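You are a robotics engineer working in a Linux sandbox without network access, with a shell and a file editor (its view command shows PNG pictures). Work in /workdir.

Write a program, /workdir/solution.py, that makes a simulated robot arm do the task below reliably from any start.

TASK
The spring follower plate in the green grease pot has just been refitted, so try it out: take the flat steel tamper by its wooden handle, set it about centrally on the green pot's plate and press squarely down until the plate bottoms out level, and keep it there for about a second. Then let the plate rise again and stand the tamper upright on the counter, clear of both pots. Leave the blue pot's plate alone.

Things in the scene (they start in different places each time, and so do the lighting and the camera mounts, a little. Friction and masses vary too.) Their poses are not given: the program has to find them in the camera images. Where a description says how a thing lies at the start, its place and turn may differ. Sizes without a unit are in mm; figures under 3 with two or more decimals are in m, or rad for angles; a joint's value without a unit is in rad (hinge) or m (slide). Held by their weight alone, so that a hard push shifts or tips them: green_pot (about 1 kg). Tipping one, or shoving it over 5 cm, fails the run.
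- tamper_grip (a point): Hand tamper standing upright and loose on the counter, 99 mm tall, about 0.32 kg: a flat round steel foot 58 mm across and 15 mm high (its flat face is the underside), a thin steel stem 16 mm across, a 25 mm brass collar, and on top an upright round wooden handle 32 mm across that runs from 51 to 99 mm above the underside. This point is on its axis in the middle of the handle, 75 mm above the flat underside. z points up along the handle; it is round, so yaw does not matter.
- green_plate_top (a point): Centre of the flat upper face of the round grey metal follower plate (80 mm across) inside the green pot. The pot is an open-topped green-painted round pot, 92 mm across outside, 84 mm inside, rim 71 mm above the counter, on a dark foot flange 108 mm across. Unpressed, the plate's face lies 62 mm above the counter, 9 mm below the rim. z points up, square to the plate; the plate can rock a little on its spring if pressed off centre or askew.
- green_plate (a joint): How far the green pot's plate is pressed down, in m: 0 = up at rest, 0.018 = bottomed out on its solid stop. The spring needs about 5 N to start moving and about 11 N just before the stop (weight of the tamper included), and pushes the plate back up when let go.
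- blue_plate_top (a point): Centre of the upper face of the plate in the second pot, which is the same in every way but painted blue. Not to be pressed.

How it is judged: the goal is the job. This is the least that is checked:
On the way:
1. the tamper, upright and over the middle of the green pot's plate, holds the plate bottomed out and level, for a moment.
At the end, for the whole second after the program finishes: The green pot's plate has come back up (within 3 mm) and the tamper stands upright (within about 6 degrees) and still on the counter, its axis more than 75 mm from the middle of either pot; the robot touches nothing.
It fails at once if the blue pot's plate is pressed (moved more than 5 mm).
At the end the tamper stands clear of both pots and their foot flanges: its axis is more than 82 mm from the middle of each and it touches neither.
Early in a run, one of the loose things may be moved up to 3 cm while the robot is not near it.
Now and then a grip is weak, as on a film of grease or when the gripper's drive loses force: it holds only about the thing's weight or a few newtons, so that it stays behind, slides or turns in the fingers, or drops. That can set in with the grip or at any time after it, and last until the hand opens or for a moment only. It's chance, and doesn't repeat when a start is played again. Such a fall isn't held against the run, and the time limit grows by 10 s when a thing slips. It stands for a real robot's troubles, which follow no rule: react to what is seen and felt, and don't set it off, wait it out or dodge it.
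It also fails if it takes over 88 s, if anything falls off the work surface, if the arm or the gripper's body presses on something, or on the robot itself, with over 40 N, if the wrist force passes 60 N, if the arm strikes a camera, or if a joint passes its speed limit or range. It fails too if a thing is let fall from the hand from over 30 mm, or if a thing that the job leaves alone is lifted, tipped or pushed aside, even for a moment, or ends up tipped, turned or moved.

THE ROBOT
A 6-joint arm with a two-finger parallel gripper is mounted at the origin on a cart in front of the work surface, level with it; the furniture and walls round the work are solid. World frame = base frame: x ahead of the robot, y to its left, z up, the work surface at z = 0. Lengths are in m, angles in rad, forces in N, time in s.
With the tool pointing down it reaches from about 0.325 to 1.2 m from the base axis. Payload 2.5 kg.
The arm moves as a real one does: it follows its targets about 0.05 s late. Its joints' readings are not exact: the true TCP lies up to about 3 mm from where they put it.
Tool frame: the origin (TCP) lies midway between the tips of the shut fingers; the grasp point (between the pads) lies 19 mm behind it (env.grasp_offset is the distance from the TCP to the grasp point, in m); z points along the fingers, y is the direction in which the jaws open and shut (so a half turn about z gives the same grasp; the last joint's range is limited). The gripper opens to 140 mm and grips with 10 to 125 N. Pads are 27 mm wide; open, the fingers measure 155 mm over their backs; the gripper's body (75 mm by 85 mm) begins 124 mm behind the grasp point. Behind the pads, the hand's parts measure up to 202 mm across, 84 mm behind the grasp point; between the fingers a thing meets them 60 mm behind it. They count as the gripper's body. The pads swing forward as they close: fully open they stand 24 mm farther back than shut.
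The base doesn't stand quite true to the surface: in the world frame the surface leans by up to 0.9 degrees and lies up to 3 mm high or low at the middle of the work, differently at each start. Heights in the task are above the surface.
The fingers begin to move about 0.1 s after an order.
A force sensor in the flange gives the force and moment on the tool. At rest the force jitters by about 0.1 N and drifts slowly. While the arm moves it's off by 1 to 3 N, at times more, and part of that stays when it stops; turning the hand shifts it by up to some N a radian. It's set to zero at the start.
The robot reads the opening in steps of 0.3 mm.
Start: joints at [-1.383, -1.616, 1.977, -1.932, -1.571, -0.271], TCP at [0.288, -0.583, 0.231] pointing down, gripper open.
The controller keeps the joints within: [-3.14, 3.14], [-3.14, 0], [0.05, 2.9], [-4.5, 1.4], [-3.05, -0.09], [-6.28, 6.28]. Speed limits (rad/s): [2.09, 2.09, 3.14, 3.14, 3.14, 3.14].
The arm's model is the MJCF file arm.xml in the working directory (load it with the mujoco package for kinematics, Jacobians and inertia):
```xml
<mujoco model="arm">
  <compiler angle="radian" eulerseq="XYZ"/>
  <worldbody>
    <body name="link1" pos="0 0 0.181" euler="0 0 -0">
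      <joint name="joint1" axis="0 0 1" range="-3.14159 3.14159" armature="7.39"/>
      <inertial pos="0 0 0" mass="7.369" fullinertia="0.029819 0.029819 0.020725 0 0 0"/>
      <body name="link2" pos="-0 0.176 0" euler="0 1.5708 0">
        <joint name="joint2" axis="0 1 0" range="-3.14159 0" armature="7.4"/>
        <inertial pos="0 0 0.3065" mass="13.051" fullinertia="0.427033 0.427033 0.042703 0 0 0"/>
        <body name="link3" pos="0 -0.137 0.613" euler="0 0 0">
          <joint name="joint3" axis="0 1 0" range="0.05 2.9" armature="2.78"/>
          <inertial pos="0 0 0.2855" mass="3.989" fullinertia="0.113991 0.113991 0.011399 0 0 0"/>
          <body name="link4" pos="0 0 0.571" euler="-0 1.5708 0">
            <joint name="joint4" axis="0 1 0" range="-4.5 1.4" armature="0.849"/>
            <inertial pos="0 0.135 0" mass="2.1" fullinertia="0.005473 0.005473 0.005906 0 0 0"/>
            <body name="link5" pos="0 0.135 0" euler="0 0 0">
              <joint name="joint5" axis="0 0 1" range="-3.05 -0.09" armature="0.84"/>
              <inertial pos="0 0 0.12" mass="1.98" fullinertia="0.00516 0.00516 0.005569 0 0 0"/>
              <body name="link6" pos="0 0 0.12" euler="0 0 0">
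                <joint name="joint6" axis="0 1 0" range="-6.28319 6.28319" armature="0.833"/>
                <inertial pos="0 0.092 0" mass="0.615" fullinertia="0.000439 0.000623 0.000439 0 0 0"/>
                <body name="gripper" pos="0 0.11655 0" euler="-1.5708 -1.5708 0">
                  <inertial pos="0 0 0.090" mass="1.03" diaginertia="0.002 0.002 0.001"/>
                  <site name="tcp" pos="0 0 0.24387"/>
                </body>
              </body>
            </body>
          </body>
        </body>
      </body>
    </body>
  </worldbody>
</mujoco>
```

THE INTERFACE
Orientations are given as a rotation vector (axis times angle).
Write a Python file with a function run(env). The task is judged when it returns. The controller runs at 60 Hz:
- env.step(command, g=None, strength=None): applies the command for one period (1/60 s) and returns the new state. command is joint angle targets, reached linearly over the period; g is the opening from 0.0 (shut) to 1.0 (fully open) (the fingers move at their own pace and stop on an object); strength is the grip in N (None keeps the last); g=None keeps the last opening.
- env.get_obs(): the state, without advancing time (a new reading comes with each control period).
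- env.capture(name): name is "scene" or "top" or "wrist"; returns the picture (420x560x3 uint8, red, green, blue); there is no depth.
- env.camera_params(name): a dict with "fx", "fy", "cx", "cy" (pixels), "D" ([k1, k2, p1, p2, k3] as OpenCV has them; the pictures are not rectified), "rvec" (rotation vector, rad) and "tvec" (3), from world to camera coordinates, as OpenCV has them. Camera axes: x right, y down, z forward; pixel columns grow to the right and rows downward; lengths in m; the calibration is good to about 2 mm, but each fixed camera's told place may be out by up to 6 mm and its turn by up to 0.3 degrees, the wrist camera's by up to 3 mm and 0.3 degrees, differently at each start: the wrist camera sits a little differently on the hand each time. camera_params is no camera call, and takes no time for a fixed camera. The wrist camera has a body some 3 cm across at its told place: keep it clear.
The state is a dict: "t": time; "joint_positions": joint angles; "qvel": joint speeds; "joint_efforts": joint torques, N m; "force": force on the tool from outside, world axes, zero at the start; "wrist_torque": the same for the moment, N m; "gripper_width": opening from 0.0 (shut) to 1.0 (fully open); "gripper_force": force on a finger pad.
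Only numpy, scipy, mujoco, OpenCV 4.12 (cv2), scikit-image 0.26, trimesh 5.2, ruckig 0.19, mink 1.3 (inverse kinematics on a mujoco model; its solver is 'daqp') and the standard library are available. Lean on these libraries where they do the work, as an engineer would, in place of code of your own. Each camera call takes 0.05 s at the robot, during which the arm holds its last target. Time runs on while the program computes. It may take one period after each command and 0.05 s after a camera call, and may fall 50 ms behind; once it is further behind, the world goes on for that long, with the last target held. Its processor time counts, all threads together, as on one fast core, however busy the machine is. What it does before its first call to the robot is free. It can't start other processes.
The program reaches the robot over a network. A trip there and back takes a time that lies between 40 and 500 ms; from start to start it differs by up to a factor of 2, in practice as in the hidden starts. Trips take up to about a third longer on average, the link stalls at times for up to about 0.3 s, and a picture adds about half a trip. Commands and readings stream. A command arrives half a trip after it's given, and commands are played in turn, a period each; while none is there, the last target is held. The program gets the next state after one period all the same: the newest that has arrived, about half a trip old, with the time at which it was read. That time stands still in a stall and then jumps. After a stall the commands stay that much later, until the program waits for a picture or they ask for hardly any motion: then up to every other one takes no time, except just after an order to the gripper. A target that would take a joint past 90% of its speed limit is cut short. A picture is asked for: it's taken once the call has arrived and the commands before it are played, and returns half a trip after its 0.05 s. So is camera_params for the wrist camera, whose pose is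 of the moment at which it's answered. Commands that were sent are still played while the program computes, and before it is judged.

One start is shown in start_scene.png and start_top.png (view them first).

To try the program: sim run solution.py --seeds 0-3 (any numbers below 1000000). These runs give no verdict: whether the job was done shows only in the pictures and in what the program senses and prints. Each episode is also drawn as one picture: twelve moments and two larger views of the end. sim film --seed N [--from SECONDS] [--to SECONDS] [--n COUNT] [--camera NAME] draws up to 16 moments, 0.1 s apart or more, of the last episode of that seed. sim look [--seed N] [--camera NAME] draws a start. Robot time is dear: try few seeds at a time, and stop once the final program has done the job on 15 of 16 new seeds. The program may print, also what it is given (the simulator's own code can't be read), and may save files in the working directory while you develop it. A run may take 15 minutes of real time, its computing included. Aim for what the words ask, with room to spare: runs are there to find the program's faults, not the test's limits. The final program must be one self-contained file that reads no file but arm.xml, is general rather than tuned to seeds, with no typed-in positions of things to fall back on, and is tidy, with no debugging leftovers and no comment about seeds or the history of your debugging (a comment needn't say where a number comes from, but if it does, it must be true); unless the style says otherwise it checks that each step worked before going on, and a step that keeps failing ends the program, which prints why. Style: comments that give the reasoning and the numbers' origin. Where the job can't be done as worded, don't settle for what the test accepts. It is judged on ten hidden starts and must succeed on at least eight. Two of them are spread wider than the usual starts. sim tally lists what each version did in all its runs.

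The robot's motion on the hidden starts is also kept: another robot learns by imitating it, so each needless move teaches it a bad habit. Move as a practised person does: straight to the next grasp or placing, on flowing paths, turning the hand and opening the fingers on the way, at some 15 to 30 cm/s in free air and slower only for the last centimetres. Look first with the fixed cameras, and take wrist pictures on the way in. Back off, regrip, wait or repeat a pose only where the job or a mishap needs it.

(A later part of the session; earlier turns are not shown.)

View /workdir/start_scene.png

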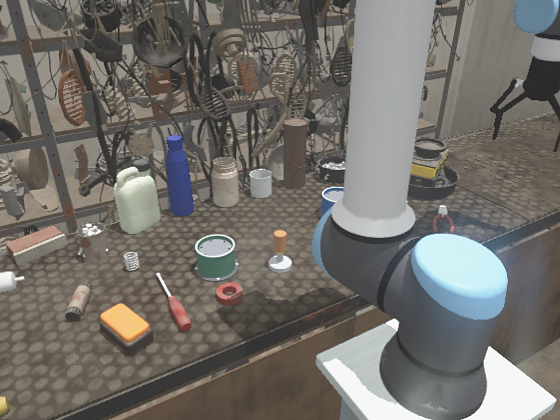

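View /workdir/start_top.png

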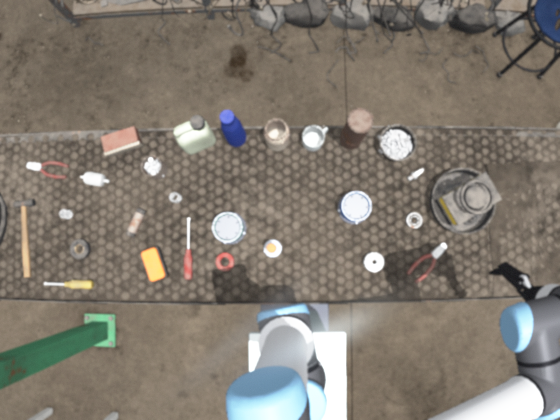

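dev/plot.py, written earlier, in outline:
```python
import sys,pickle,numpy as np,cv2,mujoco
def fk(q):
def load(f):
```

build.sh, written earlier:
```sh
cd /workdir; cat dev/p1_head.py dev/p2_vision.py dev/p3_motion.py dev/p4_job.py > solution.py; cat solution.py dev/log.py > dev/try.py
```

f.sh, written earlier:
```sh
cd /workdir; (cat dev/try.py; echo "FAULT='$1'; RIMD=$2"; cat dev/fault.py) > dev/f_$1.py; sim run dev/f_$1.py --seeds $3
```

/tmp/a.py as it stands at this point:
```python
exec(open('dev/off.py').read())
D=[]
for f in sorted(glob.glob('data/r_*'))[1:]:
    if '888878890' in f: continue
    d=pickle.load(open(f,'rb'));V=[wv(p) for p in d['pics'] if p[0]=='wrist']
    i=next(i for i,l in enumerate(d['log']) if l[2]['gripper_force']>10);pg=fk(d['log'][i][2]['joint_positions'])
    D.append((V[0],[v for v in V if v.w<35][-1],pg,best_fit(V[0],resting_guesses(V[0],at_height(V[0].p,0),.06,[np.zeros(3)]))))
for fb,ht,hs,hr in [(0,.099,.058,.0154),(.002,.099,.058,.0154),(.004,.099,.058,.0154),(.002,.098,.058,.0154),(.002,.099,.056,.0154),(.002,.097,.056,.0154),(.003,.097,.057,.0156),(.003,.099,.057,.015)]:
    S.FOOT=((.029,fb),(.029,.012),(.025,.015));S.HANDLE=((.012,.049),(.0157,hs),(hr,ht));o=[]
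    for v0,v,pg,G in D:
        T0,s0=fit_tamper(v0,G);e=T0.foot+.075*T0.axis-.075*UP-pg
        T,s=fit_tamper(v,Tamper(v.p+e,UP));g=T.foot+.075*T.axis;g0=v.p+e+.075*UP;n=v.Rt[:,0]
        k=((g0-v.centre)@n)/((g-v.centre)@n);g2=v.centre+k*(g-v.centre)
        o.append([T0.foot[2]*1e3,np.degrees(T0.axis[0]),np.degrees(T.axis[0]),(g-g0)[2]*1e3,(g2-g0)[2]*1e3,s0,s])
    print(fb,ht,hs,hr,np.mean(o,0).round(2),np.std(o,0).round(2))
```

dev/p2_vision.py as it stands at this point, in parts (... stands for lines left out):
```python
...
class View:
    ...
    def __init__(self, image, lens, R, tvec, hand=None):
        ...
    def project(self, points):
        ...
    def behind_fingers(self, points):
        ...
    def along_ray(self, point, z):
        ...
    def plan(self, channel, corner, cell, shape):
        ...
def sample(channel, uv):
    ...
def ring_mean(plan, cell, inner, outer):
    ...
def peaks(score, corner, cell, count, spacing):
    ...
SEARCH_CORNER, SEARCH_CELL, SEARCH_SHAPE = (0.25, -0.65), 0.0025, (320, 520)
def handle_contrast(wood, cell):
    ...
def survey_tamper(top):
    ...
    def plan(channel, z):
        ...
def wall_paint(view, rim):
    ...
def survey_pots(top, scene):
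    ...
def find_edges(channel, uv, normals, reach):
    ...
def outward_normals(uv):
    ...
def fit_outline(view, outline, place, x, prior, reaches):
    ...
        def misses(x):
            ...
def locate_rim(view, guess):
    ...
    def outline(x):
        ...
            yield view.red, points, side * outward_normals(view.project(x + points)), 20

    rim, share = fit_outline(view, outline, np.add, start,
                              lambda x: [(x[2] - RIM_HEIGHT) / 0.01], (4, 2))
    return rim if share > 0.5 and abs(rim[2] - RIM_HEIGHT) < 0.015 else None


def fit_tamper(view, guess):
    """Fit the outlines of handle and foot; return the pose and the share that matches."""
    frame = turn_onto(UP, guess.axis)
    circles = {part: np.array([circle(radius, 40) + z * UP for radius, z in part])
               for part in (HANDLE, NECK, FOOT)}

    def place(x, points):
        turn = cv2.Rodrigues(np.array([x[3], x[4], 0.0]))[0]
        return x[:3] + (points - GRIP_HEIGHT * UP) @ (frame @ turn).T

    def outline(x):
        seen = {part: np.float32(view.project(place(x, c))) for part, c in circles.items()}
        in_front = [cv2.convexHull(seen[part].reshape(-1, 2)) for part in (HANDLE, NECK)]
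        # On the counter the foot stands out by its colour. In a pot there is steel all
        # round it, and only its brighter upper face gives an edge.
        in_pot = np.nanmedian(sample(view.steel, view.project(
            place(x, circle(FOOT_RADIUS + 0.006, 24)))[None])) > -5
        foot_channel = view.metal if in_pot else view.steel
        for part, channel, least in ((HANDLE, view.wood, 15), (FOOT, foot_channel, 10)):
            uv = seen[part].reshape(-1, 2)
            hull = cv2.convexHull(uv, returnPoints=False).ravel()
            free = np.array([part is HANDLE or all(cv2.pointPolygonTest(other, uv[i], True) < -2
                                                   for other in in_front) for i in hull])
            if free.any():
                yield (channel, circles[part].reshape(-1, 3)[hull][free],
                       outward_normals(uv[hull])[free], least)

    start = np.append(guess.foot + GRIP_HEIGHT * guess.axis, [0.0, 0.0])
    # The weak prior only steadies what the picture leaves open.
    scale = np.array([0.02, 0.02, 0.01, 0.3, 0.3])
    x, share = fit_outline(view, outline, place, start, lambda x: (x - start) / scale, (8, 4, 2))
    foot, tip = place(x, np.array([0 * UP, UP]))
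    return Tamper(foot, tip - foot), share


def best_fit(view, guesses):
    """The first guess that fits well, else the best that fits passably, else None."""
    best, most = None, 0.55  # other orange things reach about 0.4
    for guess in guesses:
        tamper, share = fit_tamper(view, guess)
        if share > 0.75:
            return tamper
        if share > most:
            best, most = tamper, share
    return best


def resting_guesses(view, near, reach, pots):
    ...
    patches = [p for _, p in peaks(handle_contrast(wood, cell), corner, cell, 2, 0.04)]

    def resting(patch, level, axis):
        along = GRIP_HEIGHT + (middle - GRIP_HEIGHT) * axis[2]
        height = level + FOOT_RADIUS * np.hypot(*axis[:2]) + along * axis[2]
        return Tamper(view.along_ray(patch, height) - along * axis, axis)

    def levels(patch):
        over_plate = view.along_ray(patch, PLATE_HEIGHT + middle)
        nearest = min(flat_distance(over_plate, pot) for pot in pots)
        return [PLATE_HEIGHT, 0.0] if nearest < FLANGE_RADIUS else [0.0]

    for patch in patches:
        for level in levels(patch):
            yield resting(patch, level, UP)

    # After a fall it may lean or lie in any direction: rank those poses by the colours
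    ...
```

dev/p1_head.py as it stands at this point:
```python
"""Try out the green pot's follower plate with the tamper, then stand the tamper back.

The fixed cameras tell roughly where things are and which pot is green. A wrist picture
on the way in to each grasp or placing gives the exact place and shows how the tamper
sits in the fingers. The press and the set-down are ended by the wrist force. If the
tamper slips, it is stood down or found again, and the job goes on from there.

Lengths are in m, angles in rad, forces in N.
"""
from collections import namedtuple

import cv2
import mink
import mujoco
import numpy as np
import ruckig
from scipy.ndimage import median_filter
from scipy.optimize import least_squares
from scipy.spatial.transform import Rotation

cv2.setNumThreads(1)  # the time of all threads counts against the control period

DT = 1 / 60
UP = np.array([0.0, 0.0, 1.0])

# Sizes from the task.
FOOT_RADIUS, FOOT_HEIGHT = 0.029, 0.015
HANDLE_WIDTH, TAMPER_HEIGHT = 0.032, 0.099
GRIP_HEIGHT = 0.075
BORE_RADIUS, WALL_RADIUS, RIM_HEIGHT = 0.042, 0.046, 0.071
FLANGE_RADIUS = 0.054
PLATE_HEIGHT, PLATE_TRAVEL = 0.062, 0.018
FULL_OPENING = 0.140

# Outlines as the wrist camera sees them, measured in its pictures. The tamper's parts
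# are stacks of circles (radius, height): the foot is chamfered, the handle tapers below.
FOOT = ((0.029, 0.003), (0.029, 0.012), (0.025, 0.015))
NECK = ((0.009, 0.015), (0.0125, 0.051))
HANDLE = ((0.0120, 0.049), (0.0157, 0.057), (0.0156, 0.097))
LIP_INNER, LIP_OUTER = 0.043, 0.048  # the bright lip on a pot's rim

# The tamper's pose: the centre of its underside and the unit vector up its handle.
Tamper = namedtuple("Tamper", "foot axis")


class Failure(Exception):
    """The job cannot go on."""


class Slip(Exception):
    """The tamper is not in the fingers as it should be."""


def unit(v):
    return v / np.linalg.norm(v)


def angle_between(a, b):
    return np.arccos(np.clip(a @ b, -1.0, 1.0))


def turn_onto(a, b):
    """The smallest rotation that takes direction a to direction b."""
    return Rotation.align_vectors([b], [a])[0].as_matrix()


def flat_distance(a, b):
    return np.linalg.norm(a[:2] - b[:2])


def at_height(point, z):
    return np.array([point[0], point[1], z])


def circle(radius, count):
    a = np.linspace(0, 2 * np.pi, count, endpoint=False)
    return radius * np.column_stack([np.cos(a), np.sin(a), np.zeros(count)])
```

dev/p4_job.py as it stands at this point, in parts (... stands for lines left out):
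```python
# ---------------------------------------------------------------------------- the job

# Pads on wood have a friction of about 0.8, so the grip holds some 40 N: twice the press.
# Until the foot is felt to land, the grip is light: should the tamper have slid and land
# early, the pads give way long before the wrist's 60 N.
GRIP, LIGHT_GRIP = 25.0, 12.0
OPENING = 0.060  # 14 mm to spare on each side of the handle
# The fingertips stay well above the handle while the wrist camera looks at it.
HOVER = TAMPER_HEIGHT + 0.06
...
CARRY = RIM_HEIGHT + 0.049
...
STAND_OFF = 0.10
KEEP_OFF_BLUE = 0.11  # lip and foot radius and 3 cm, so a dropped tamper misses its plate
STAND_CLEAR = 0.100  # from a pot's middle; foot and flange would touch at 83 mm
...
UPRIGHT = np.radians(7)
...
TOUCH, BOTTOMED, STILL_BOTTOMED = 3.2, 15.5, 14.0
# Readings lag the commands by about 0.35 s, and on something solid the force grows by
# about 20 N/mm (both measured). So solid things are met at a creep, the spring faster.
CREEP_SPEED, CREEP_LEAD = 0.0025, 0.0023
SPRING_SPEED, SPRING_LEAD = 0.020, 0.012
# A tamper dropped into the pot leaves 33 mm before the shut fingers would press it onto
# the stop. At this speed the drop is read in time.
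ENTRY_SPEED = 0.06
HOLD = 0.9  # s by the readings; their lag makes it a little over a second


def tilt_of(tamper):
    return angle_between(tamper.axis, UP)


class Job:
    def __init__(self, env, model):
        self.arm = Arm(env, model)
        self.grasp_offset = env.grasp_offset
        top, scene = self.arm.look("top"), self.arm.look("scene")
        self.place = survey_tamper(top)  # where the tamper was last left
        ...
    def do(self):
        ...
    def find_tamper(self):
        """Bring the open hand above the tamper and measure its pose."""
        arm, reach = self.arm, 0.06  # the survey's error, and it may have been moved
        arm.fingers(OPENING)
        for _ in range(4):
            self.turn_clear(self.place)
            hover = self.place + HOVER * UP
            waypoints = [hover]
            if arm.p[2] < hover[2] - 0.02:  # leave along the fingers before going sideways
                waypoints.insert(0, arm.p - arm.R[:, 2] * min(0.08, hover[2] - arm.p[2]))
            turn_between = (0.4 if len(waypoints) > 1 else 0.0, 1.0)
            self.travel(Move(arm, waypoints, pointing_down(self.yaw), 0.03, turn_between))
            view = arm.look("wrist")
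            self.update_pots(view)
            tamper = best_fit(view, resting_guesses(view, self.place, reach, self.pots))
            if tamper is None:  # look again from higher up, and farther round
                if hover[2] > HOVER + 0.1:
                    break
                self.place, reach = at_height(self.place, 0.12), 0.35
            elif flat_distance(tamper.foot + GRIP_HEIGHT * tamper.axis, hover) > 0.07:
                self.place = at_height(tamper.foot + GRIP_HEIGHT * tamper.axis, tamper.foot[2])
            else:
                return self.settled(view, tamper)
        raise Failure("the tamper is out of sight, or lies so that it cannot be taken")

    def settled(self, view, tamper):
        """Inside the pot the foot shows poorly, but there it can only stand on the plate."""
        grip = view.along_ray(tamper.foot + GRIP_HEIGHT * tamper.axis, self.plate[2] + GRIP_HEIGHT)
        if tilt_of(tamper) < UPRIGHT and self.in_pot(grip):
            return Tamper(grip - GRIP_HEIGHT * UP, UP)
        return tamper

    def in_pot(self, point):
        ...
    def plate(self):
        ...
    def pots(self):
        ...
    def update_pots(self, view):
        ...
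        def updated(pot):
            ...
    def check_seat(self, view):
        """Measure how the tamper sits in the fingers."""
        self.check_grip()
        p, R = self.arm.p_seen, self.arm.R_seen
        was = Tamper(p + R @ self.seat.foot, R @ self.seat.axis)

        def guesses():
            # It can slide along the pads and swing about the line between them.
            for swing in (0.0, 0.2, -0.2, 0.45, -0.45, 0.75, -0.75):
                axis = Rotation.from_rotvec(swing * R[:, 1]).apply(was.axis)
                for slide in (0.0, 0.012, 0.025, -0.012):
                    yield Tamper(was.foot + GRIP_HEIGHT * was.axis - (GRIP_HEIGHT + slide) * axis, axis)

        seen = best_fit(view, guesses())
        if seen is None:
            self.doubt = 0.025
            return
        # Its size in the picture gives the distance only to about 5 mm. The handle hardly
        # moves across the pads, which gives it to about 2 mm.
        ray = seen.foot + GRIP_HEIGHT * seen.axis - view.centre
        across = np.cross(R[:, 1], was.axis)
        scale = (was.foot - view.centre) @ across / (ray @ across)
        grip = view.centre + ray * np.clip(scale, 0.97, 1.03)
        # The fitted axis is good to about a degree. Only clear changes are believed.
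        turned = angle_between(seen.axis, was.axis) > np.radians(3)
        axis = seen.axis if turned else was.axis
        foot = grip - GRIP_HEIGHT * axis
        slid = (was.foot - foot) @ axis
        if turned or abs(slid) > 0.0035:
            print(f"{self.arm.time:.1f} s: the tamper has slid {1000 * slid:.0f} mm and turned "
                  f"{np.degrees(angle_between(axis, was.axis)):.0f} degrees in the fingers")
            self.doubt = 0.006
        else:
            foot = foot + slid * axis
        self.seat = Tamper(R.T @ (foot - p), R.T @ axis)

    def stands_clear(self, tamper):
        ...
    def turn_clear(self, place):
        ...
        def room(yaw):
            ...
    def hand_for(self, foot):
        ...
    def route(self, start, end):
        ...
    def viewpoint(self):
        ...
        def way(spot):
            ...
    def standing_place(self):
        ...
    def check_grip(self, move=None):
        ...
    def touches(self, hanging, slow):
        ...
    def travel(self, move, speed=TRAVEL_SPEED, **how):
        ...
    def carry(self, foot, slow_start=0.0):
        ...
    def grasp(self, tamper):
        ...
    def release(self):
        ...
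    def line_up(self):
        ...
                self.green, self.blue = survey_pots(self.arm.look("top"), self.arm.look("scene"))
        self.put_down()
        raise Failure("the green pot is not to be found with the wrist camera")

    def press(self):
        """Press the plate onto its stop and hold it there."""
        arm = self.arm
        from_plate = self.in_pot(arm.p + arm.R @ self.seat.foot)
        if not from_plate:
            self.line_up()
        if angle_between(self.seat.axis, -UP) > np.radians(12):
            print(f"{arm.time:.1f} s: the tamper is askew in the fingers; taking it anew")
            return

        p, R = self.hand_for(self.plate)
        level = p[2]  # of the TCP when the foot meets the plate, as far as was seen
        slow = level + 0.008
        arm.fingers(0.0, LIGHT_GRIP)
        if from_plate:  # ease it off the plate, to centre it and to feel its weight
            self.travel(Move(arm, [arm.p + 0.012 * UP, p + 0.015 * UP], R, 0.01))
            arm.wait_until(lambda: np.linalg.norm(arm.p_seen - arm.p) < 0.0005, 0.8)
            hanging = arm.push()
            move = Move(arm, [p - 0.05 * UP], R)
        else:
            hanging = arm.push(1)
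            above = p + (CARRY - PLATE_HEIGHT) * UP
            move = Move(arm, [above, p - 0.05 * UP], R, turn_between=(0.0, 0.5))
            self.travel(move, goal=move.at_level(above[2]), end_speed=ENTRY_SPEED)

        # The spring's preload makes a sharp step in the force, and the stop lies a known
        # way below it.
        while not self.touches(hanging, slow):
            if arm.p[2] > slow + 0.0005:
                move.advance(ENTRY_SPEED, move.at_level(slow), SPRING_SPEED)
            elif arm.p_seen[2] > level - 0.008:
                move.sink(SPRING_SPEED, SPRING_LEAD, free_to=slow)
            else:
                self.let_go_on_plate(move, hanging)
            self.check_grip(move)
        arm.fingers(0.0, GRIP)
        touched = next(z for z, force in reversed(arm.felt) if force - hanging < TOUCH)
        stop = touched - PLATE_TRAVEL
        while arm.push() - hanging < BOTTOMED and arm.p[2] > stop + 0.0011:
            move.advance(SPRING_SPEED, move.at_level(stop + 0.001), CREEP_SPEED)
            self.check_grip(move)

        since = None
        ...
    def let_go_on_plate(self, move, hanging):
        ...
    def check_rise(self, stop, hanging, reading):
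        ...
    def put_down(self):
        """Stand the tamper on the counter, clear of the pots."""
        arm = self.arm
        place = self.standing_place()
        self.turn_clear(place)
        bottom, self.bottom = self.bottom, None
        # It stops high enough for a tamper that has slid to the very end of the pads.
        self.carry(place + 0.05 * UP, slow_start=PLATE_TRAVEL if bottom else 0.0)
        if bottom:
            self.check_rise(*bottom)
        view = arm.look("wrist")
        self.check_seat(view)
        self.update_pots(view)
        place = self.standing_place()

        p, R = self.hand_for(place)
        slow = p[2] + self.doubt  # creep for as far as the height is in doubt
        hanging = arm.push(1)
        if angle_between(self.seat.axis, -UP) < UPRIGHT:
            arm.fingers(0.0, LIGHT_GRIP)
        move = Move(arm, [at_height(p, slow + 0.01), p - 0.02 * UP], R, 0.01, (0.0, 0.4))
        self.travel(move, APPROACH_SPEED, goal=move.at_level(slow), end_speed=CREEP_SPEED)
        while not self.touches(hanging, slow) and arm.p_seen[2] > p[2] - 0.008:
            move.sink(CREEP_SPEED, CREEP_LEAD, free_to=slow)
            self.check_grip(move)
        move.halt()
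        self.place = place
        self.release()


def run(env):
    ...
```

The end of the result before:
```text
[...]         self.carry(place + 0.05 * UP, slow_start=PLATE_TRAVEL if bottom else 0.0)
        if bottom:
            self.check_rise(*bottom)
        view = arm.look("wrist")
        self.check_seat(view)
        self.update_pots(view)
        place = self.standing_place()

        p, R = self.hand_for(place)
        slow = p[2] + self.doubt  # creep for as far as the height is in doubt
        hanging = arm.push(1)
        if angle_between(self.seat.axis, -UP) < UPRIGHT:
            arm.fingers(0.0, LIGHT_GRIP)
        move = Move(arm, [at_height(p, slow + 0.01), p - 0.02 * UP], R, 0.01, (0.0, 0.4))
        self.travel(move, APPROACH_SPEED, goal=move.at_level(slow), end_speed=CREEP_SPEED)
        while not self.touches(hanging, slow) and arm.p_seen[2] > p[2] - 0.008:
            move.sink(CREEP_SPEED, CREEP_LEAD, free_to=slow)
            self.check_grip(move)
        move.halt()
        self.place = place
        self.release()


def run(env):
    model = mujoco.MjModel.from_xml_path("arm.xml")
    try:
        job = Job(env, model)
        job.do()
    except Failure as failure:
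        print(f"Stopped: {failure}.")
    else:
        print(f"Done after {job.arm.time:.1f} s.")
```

```bash
cd /workdir; python dev/plot.py data/r_1799215626562937.pkl; sim film --seed 108 --from 8.5 --to 9.2 --n 8 --camera wrist; cat > /tmp/a.py <<'E'
import sys;sys.path.insert(0,'dev')
from plot import *
np.set_printoptions(precision=2,suppress=True,linewidth=200)
for f,t0,t1 in (('1799215646576450',8.2,9.3),('1799215626562937',8.5,9.9)):
  d,a=load(f'data/r_{f}.pkl')
  for i in np.where((a['t']>t0)&(a['t']<t1))[0][::3]: print(f"{a['t'][i]:.2f} c {a['c'][i,2]*1e3:.1f} p {a['p'][i,2]*1e3:.1f}",a['F'][i],round(a['w'][i],1),round(a['gf'][i],1))
  print()
E
python /tmp/a.py
```

View /tmp/pics.png

View /tmp/plot.png

```text
picture: /workdir/pics/part_3_108.png
8.21 c 172.3 p 175.9 [-2.2  -1.93 -3.76] 31.0 24.6
8.25 c 170.9 p 175.8 [-0.72 -1.85 -2.5 ] 31.0 24.6
8.31 c 169.2 p 175.8 [-1.23 -1.64 -4.46] 31.0 24.6
8.35 c 167.4 p 175.9 [-0.22 -1.52 -3.65] 31.0 24.6
8.39 c 165.3 p 175.8 [-0.1  -0.77 -3.12] 31.0 24.6
8.46 c 163.0 p 174.9 [-0.08 -0.25 -2.48] 31.0 24.6
8.51 c 160.5 p 173.6 [-0.09 -0.38 -3.08] 31.0 24.6
8.56 c 157.9 p 172.1 [-0.22 -0.21 -4.16] 31.0 24.6
8.61 c 155.1 p 170.6 [-1.09 -0.58 -2.97] 31.0 24.6
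8.66 c 152.3 p 168.9 [-2.05 -0.41 -3.69] 31.0 24.6
8.71 c 149.4 p 167.1 [-1.33 -0.32 -3.83] 31.0 24.6
8.76 c 146.4 p 165.1 [-1.14 -0.88 -2.43] 31.7 6.3
8.81 c 143.5 p 163.0 [-0.8  -0.83  0.37] 35.7 0.0
8.86 c 140.5 p 160.6 [-1.15 -0.53  0.18] 36.1 0.0
8.91 c 137.5 p 158.0 [-1.19 -0.35  0.67] 36.1 0.0
8.96 c 134.5 p 155.5 [ 1.2  -1.69  5.18] 36.1 0.9
9.01 c 131.5 p 152.9 [-0.79 -3.55  5.85] 32.0 2.6

8.53 c 176.7 p 175.9 [ 0.85 -0.38 -3.77] 30.7 29.1
8.57 c 175.5 p 175.9 [ 0.35 -0.84 -4.25] 30.7 29.2
8.61 c 174.2 p 176.1 [ 0.13  0.28 -4.18] 30.7 29.2
8.68 c 172.9 p 176.5 [ 0.83  0.51 -2.64] 30.7 29.2
8.72 c 171.3 p 176.6 [ 0.47  0.51 -2.52] 30.7 29.2
8.77 c 169.5 p 176.9 [ 0.91  2.24 -3.28] 30.7 29.2
8.82 c 167.5 p 177.1 [ 1.19  2.61 -3.38] 30.7 29.2
8.86 c 165.2 p 176.8 [ 2.2   2.73 -2.28] 30.7 29.1
8.90 c 162.7 p 176.0 [ 2.02  3.27 -2.57] 30.7 29.1
8.97 c 160.1 p 174.2 [ 0.55  2.16 -0.58] 33.0 0.0
9.03 c 157.3 p 172.9 [0.98 1.9  0.56] 36.1 0.0
9.07 c 154.5 p 171.4 [0.86 2.51 0.46] 36.1 0.0
9.11 c 151.6 p 170.2 [1.07 1.92 0.31] 36.1 0.0
9.18 c 148.6 p 167.6 [ 0.12  1.95 -0.24] 36.1 0.0
9.22 c 145.7 p 165.7 [0.64 2.3  0.58] 30.0 0.0
9.27 c 142.7 p 163.3 [0.9  2.29 0.08] 17.9 0.0
9.32 c 140.0 p 160.7 [0.89 2.46 0.03] 5.4 0.0
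9.38 c 138.3 p 157.6 [0.32 2.27 2.44] 0.0 1.0
9.42 c 137.7 p 155.3 [1.   2.57 4.08] 0.0 1.6
9.46 c 137.7 p 152.9 [1.04 2.16 5.02] 0.0 2.1
9.53 c 137.8 p 149.1 [1.52 2.82 5.88] -0.0 2.8
9.57 c 138.7 p 146.2 [0.29 1.58 5.92] -0.0 3.3
9.62 c 141.0 p 143.8 [1.2  2.08 7.67] 0.0 3.7
9.67 c 145.4 p 141.2 [-2.84  2.16 39.35] 0.0 21.6
9.72 c 151.7 p 141.0 [-1.2   2.3  45.26] 0.0 22.5
9.78 c 160.0 p 141.1 [-1.24  2.36 43.78] 0.0 21.9
9.82 c 169.8 p 141.1 [-1.73  2.31 41.98] 0.0 20.8
9.87 c 180.3 p 141.3 [-1.17  2.41 36.98] 0.0 18.7
```

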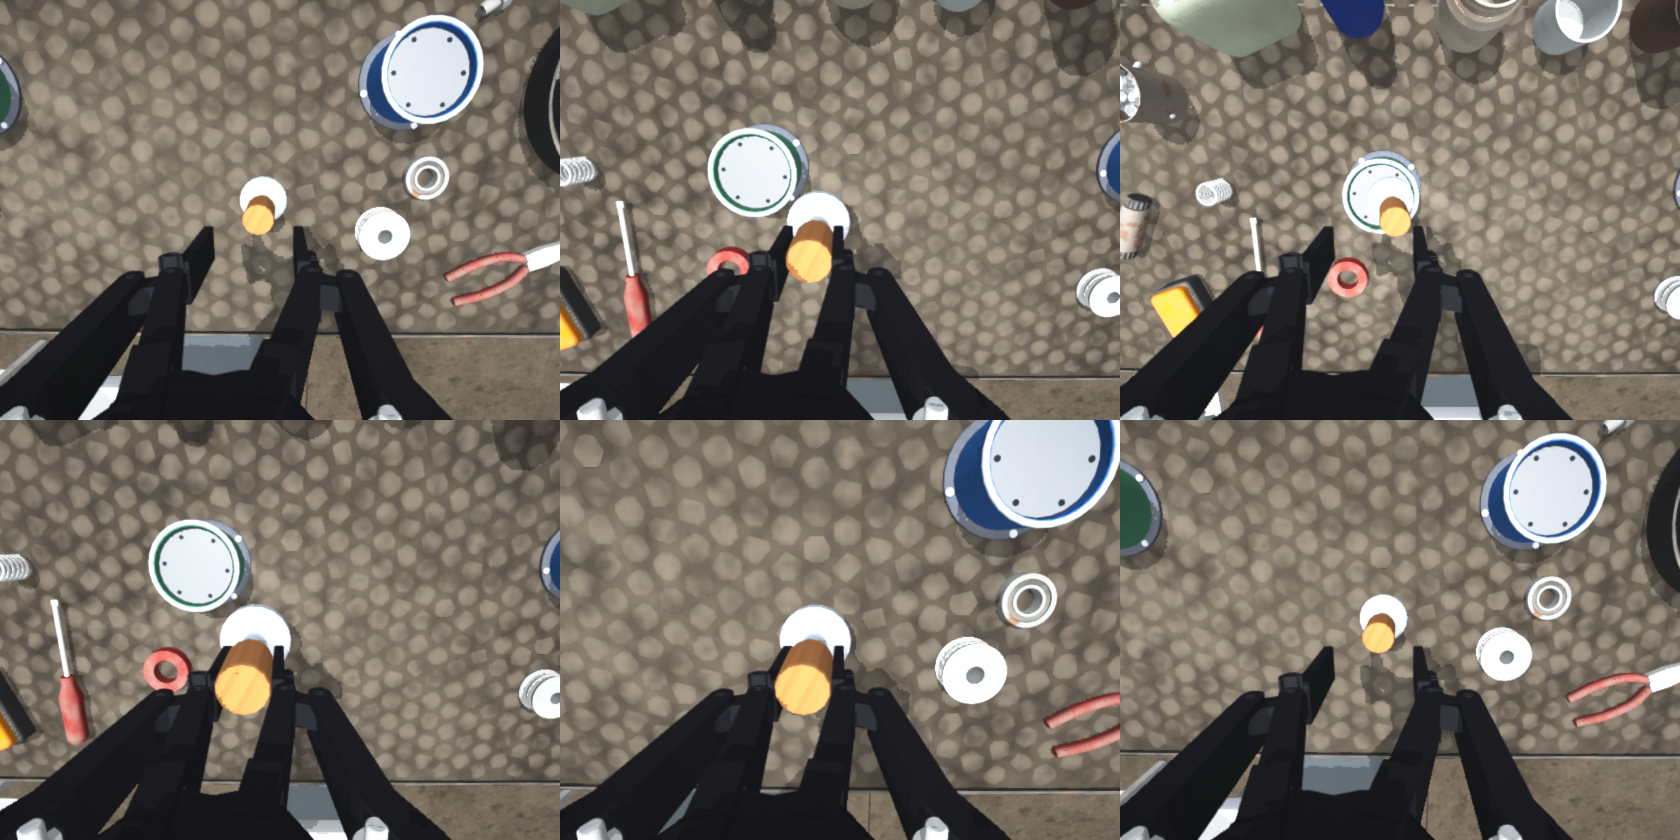

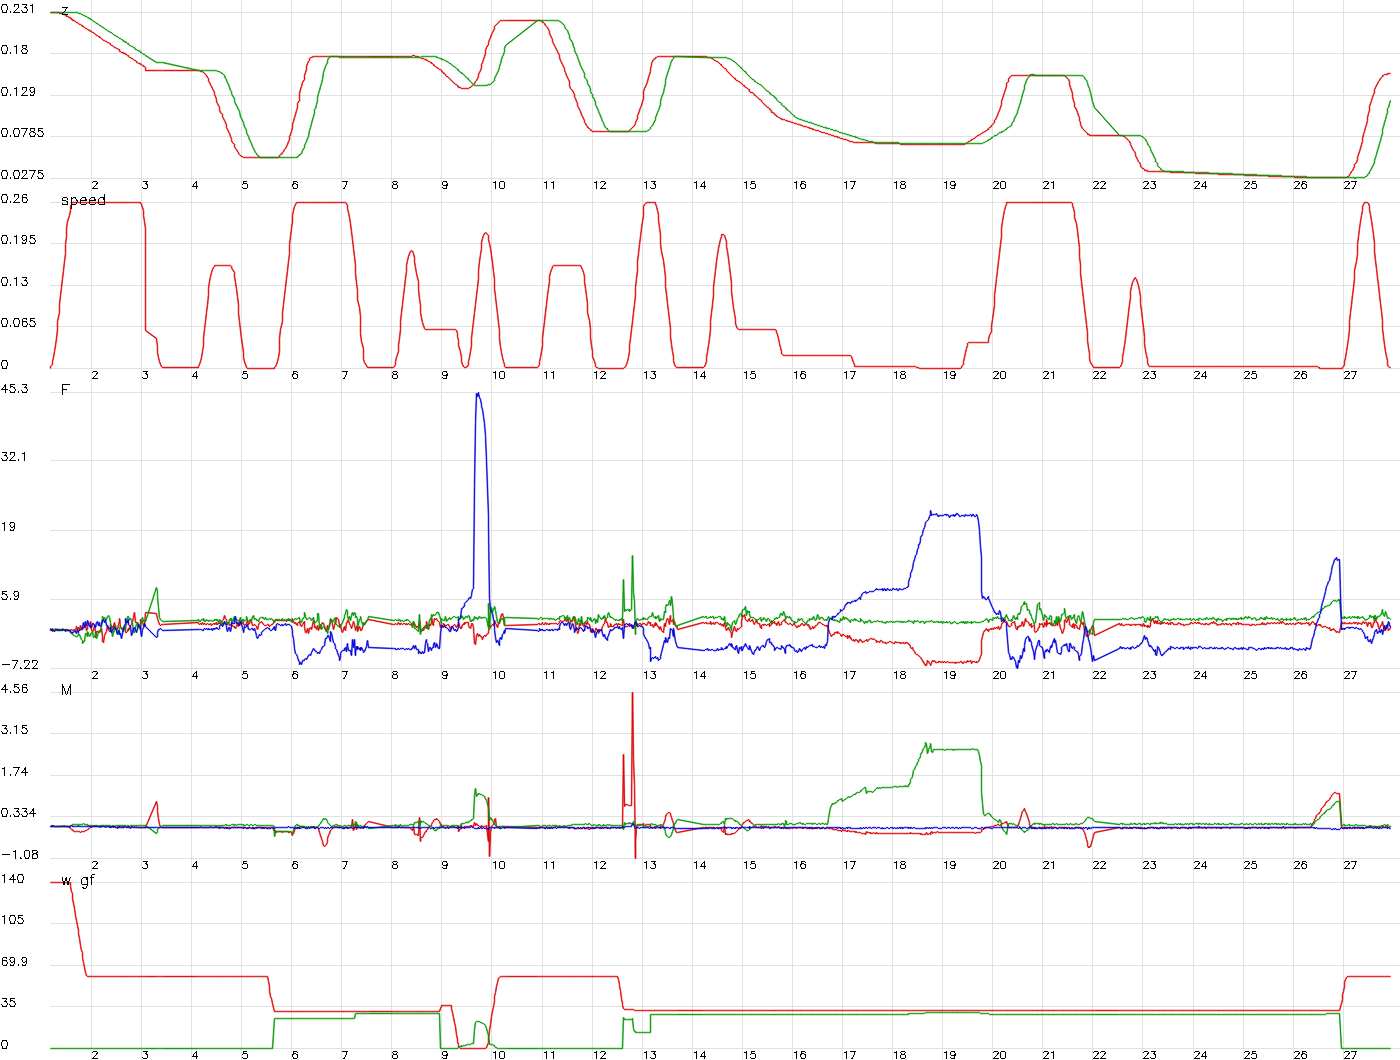

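```bash
cd /workdir; cat > /tmp/a.py <<'E'
exec(open('dev/off.py').read())
ft=S.fit_tamper;ims=[]
def f2(v,g):
    T,s=ft(v,g);print('    ',g.foot,round(np.degrees(tilt_of(g))),'->',T.foot,round(np.degrees(tilt_of(T))),round(s,2));ims.append(crop(v,T,n=45,k=4));return T,s
S.fit_tamper=f2
for f,k in (('r_1799215626562937',4),('r_1799215521050971',4),('old/r_1799215040639407',4)):
    P=pickle.load(open(f'data/{f}.pkl','rb'))['pics'];pots=survey_pots(mk(P[0][1],P[0][2]),mk(P[1][1],P[1][2]))
    v=wv(P[k]);r=locate_rim(v,pots[0]);print(f,k,v.p,r);T=best_fit(v,resting_guesses(v,v.p-.159*UP,.06,(r,pots[1])))
sheet(ims)
E
python /tmp/a.py
```

View /tmp/a.png

```text
r_1799215626562937 4 [0.5775 0.1612 0.2211] [0.579  0.1656 0.0675]
     [0.5755 0.1472 0.062 ] 0 -> [0.5745 0.1508 0.0626] 3 0.5
     [0.5574 0.149  0.    ] 0 -> [0.5707 0.154  0.0282] 6 0.67
     [0.6324 0.1127 0.    ] 0 -> [0.6357 0.1231 0.0014] 9 0.12
     [0.5943 0.1553 0.0123] 25 -> [0.594  0.1567 0.0068] 30 0.43
     [0.6167 0.1604 0.0222] 50 -> [0.6139 0.1595 0.0188] 64 0.4
     [0.6151 0.1507 0.029 ] 90 -> [0.616  0.155  0.0286] 91 0.58
     [0.6088 0.151  0.0286] 99 -> [0.6121 0.1507 0.0377] 104 0.57
     [0.6287 0.1746 0.091 ] 90 -> [0.6267 0.1754 0.0682] 77 0.31
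     [0.613  0.1471 0.0743] 25 -> [0.6071 0.1506 0.069 ] 21 0.39
r_1799215521050971 4 [0.516  0.1513 0.221 ] [0.514  0.1784 0.0708]
     [0.516  0.1773 0.062 ] 0 -> [0.5131 0.1783 0.0572] 1 0.95
old/r_1799215040639407 4 [ 0.6289 -0.193   0.221 ] [ 0.6293 -0.192   0.0692]
     [ 0.6309 -0.193   0.062 ] 0 -> [ 0.6267 -0.1917  0.0582] 1 0.97
```

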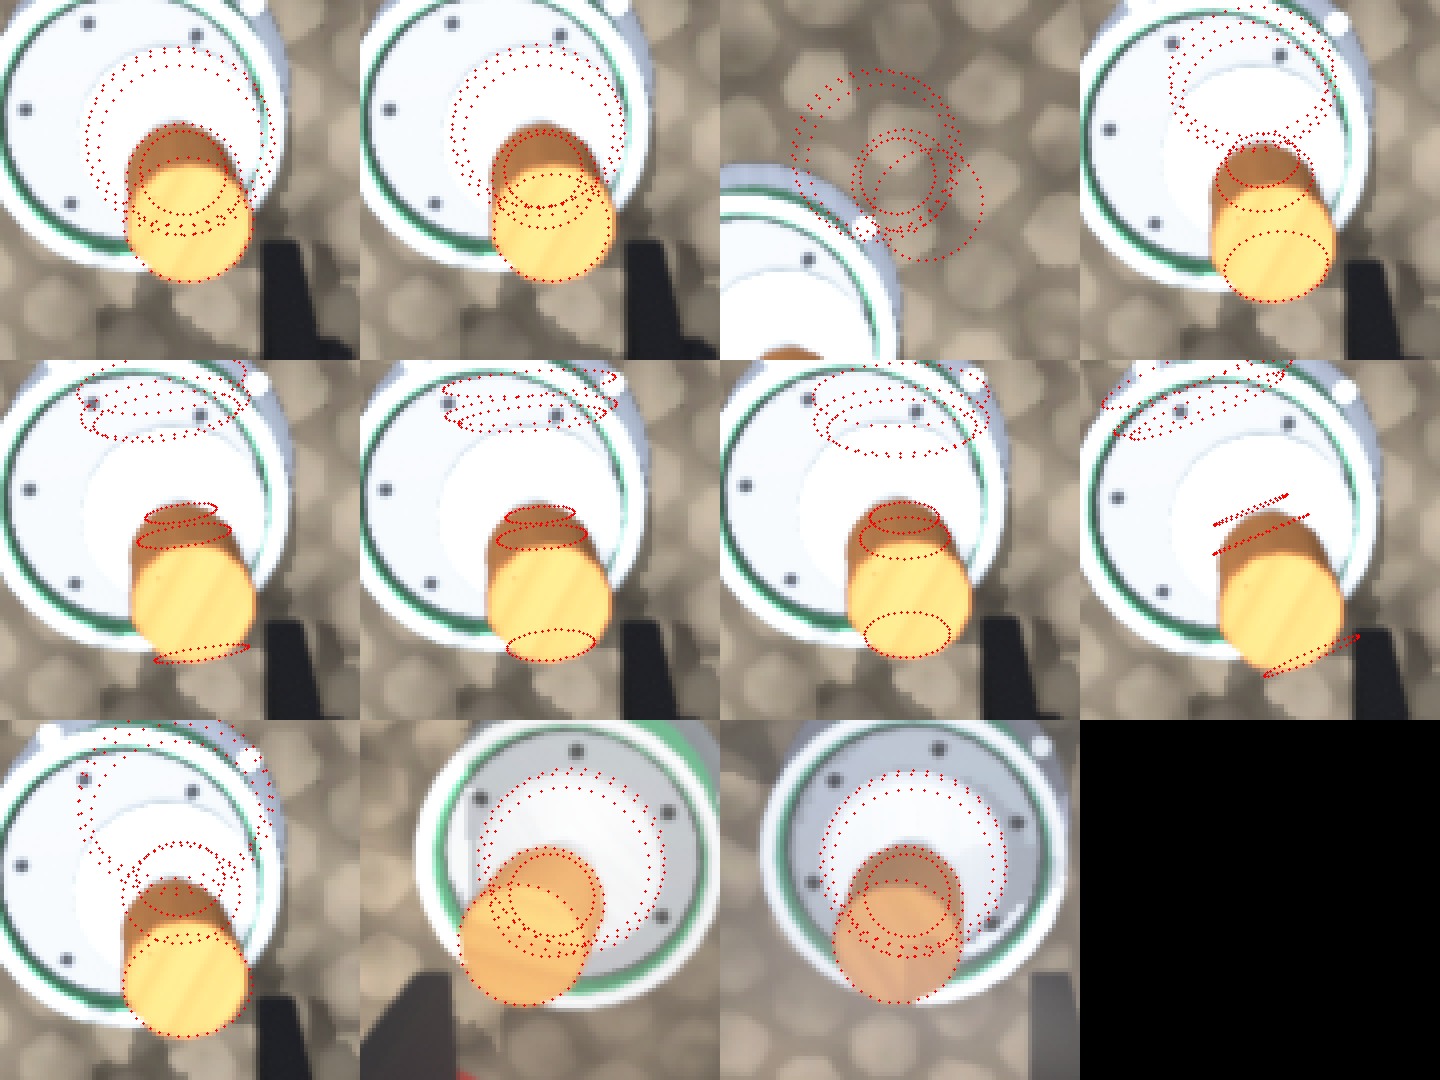

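```bash
cd /workdir; python - <<'E'
s=open('dev/p2_vision.py').read()
s=s.replace('''def fit_tamper(view, guess):
    """Fit the outlines of handle and foot; return the pose and the share that matches."""
''','''def fit_tamper(view, guess, on_plate=False):
    """Fit the outlines of handle and foot; return the pose and the share that matches.

    On a pot's plate the foot is steel on steel and may show no edge at all. There the
    handle alone is fitted, at the guessed height.
    """
    parts = [(HANDLE, view.wood, 15)] + ([] if on_plate else [(FOOT, view.steel, 10)])
''')
a=s.index("        # On the counter the foot stands out");b=s.index("            uv = seen[part]")
s=s[:a]+"        for part, channel, least in parts:\n"+s[b:]
s=s.replace('''    # The weak prior only steadies what the picture leaves open.
    scale = np.array([0.02, 0.02, 0.01, 0.3, 0.3])''','''    # The prior steadies what the picture leaves open: each of these weighs as one pixel.
    scale = np.array([0.02, 0.02, 0.0005 if on_plate else 0.01, 0.3, 0.3])''')
s=s.replace('''def best_fit(view, guesses):
    """The first guess that fits well, else the best that fits passably, else None."""''','''def best_fit(fits):
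    """The first pose that matches well, else the best that matches passably, else None."""''')
s=s.replace('''    for guess in guesses:
        tamper, share = fit_tamper(view, guess)
''','''    for tamper, share in fits:
''')
s=s.replace('''    def levels(patch):
        over_plate = view.along_ray(patch, PLATE_HEIGHT + middle)
        nearest = min(flat_distance(over_plate, pot) for pot in pots)
        return [PLATE_HEIGHT, 0.0] if nearest < FLANGE_RADIUS else [0.0]
''','''    def levels(patch):
        plates = [pot[2] - PLATE_DEPTH for pot in pots if flat_distance(
            view.along_ray(patch, PLATE_HEIGHT + middle), pot) < FLANGE_RADIUS]
        return plates + [0.0]
''')
s+='''def locate_tamper(view, near, reach, pots):
    """The pose of the tamper where it rests near a point in a wrist picture, or None."""
    def fits():
        for guess in resting_guesses(view, near, reach, pots):
            on_plate = guess.foot[2] > PLATE_HEIGHT - 0.015 and tilt_of(guess) < np.pi / 6
            tamper, share = fit_tamper(view, guess, on_plate)
            inside_a_pot = tamper.foot[2] < PLATE_HEIGHT - 0.015 and any(
                flat_distance(tamper.foot, pot) < WALL_RADIUS for pot in pots)
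            if not inside_a_pot:
                yield tamper, share

    return best_fit(fits())


'''
open('dev/p2_vision.py','w').write(s)

s=open('dev/p1_head.py').read()
s=s.replace("PLATE_HEIGHT, PLATE_TRAVEL = 0.062, 0.018","PLATE_HEIGHT, PLATE_DEPTH, PLATE_TRAVEL = 0.062, 0.009, 0.018")
s=s.replace("def turn_onto","def tilt_of(tamper):\n    return angle_between(tamper.axis, UP)\n\n\ndef turn_onto")
open('dev/p1_head.py','w').write(s)

s=open('dev/p4_job.py').read()
s=s.replace("def tilt_of(tamper):\n    return angle_between(tamper.axis, UP)\n\n\n","")
a=s.index("# Pads on wood");b=s.index("OPENING = ")
s=s[:a]+"GRIP = 25.0  # holds the handle with about 45 N (measured), twice the force of the press\n"+s[b:]
s=s.replace("        arm.fingers(0.0, LIGHT_GRIP)\n        if from_plate","        if from_plate")
s=s.replace("        arm.fingers(0.0, GRIP)\n        touched","        touched")
s=s.replace("        if angle_between(self.seat.axis, -UP) < UPRIGHT:\n            arm.fingers(0.0, LIGHT_GRIP)\n","")
s=s.replace("best_fit(view, resting_guesses(view, self.place, reach, self.pots))","locate_tamper(view, self.place, reach, self.pots)")
s=s.replace("return self.settled(view, tamper)","return tamper")
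a=s.index("    def settled");b=s.index("    @property\n    def pots")
s=s[:a]+s[b:]
s=s.replace("        from_plate = self.in_pot(arm.p + arm.R @ self.seat.foot)\n","        off_centre = flat_distance(arm.p + arm.R @ self.seat.foot, self.green)\n        from_plate = off_centre < BORE_RADIUS - FOOT_RADIUS + 0.002\n")
s=s.replace("self.hand_for(self.plate)","self.hand_for(self.green - PLATE_DEPTH * UP)")
s=s.replace('''                for slide in (0.0, 0.012, 0.025, -0.012):
                    yield Tamper(was.foot + GRIP_HEIGHT * was.axis - (GRIP_HEIGHT + slide) * axis, axis)

        seen = best_fit(view, guesses())''','''                for slide in (0.0, 0.012, 0.025, -0.012):
                    yield Tamper(pivot - (GRIP_HEIGHT + slide) * axis, axis)

        seen = best_fit(fit_tamper(view, guess) for guess in guesses())''')
s=s.replace("R @ self.seat.axis)\n\n        def guesses","R @ self.seat.axis)\n        pivot = was.foot + GRIP_HEIGHT * was.axis\n\n        def guesses")
s=s.replace("ENTRY_SPEED = 0.06","ENTRY_SPEED = 0.05")
s=s.replace('''        while not self.touches(hanging, slow):
            if arm.p[2] > slow + 0.0005:
                move.advance(ENTRY_SPEED, move.at_level(slow), SPRING_SPEED)
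''','''        lightened = False
        while not self.touches(hanging, slow):
            # If the hand loses the tamper's weight, the tamper is sliding and will land early.
            lightened = lightened or arm.push() - hanging > 2.6
            if arm.p[2] > slow + 0.0005 and not lightened:
                move.advance(ENTRY_SPEED, move.at_level(slow), SPRING_SPEED)
''')
open('dev/p4_job.py','w').write(s)
E
sh dev/build.sh; cat > /tmp/a.py <<'E'
exec(open('dev/off.py').read())
ft=S.fit_tamper;ims=[]
def f2(v,g,o):
    T,s=ft(v,g,o);print('    ',g.foot,round(np.degrees(tilt_of(g))),'->',T.foot,round(np.degrees(tilt_of(T))),round(s,2));return T,s
S.fit_tamper=f2
for f,k in (('r_1799215626562937',4),('r_1799215521050971',4),('old/r_1799215040639407',4),('r_1799215374043620',4)):
    P=pickle.load(open(f'data/{f}.pkl','rb'))['pics'];pots=survey_pots(mk(P[0][1],P[0][2]),mk(P[1][1],P[1][2]))
    v=wv(P[k]);r=locate_rim(v,pots[0]);print(f,k,v.p,r);T=locate_tamper(v,v.p-.159*UP,.06,(r,pots[1]))
E
python /tmp/a.py; sh dev/f.sh rim 0.012 108;  sh dev/f.sh press 0 107
```

```text
r_1799215626562937 4 [0.5775 0.1612 0.2211] [0.579  0.1656 0.0675]
     [0.5745 0.1473 0.0585] 0 -> [0.5724 0.1536 0.0588] 5 0.97
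r_1799215521050971 4 [0.516  0.1513 0.221 ] [0.514  0.1784 0.0708]
     [0.5159 0.1773 0.0618] 0 -> [0.5135 0.1784 0.0618] 0 1.0
old/r_1799215040639407 4 [ 0.6289 -0.193   0.221 ] [ 0.6293 -0.192   0.0692]
     [ 0.6304 -0.1929  0.0602] 0 -> [ 0.6273 -0.1919  0.0602] 1 1.0
r_1799215374043620 4 [ 0.5846 -0.1608  0.221 ] [ 0.6346 -0.2594  0.0761]
     [ 0.5838 -0.1295  0.    ] 0 -> [ 0.5892 -0.1404  0.0003] 11 0.24
     [ 0.6395 -0.1924  0.    ] 0 -> [ 0.6246 -0.197   0.0013] 15 0.12
     [ 0.5954 -0.191   0.029 ] 90 -> [ 0.6048 -0.1891  0.0522] 103 0.88
seed 108: ran (40.91 s, 0.17 s of it while the program computed)
  peaks (forces smoothed over 0.04 s; joint_speed as a share of its limit): {'wrist_N': 54.7, 'joint_speed': 0.29}
  printed:
    fault rim 8.2917 [0.5654 0.0752 0.1673] 0.011388073461180774
    9.0 s: the tamper slipped out of the fingers
    22.0 s: the tamper slid in the fingers during the press
    29.3 s: held the plate on its stop with 26 N, 18.5 mm below the first touch
    31.5 s: felt the plate follow for 19.1 mm
    Done after 39.4 s.
    data/r_1799215786726575.pkl
seed 108 drawn, picture: /workdir/pics/film_29_108.png
1 run
seed 107: ran (29.94 s, 0.05 s of it while the program computed)
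  peaks (forces smoothed over 0.04 s; joint_speed as a share of its limit): {'wrist_N': 23.86, 'joint_speed': 0.27}
  printed:
    fault press 10.2583 [0.5803 0.1669 0.1119] 0.0009176713520814839
    13.6 s: the tamper slid in the fingers during the press
    20.9 s: held the plate on its stop with 26 N, 18.7 mm below the first touch
    23.6 s: felt the plate follow for 18.8 mm
    Done after 28.4 s.
    data/r_1799215827008899.pkl
seed 107 drawn, picture: /workdir/pics/film_30_107.png
1 run
```

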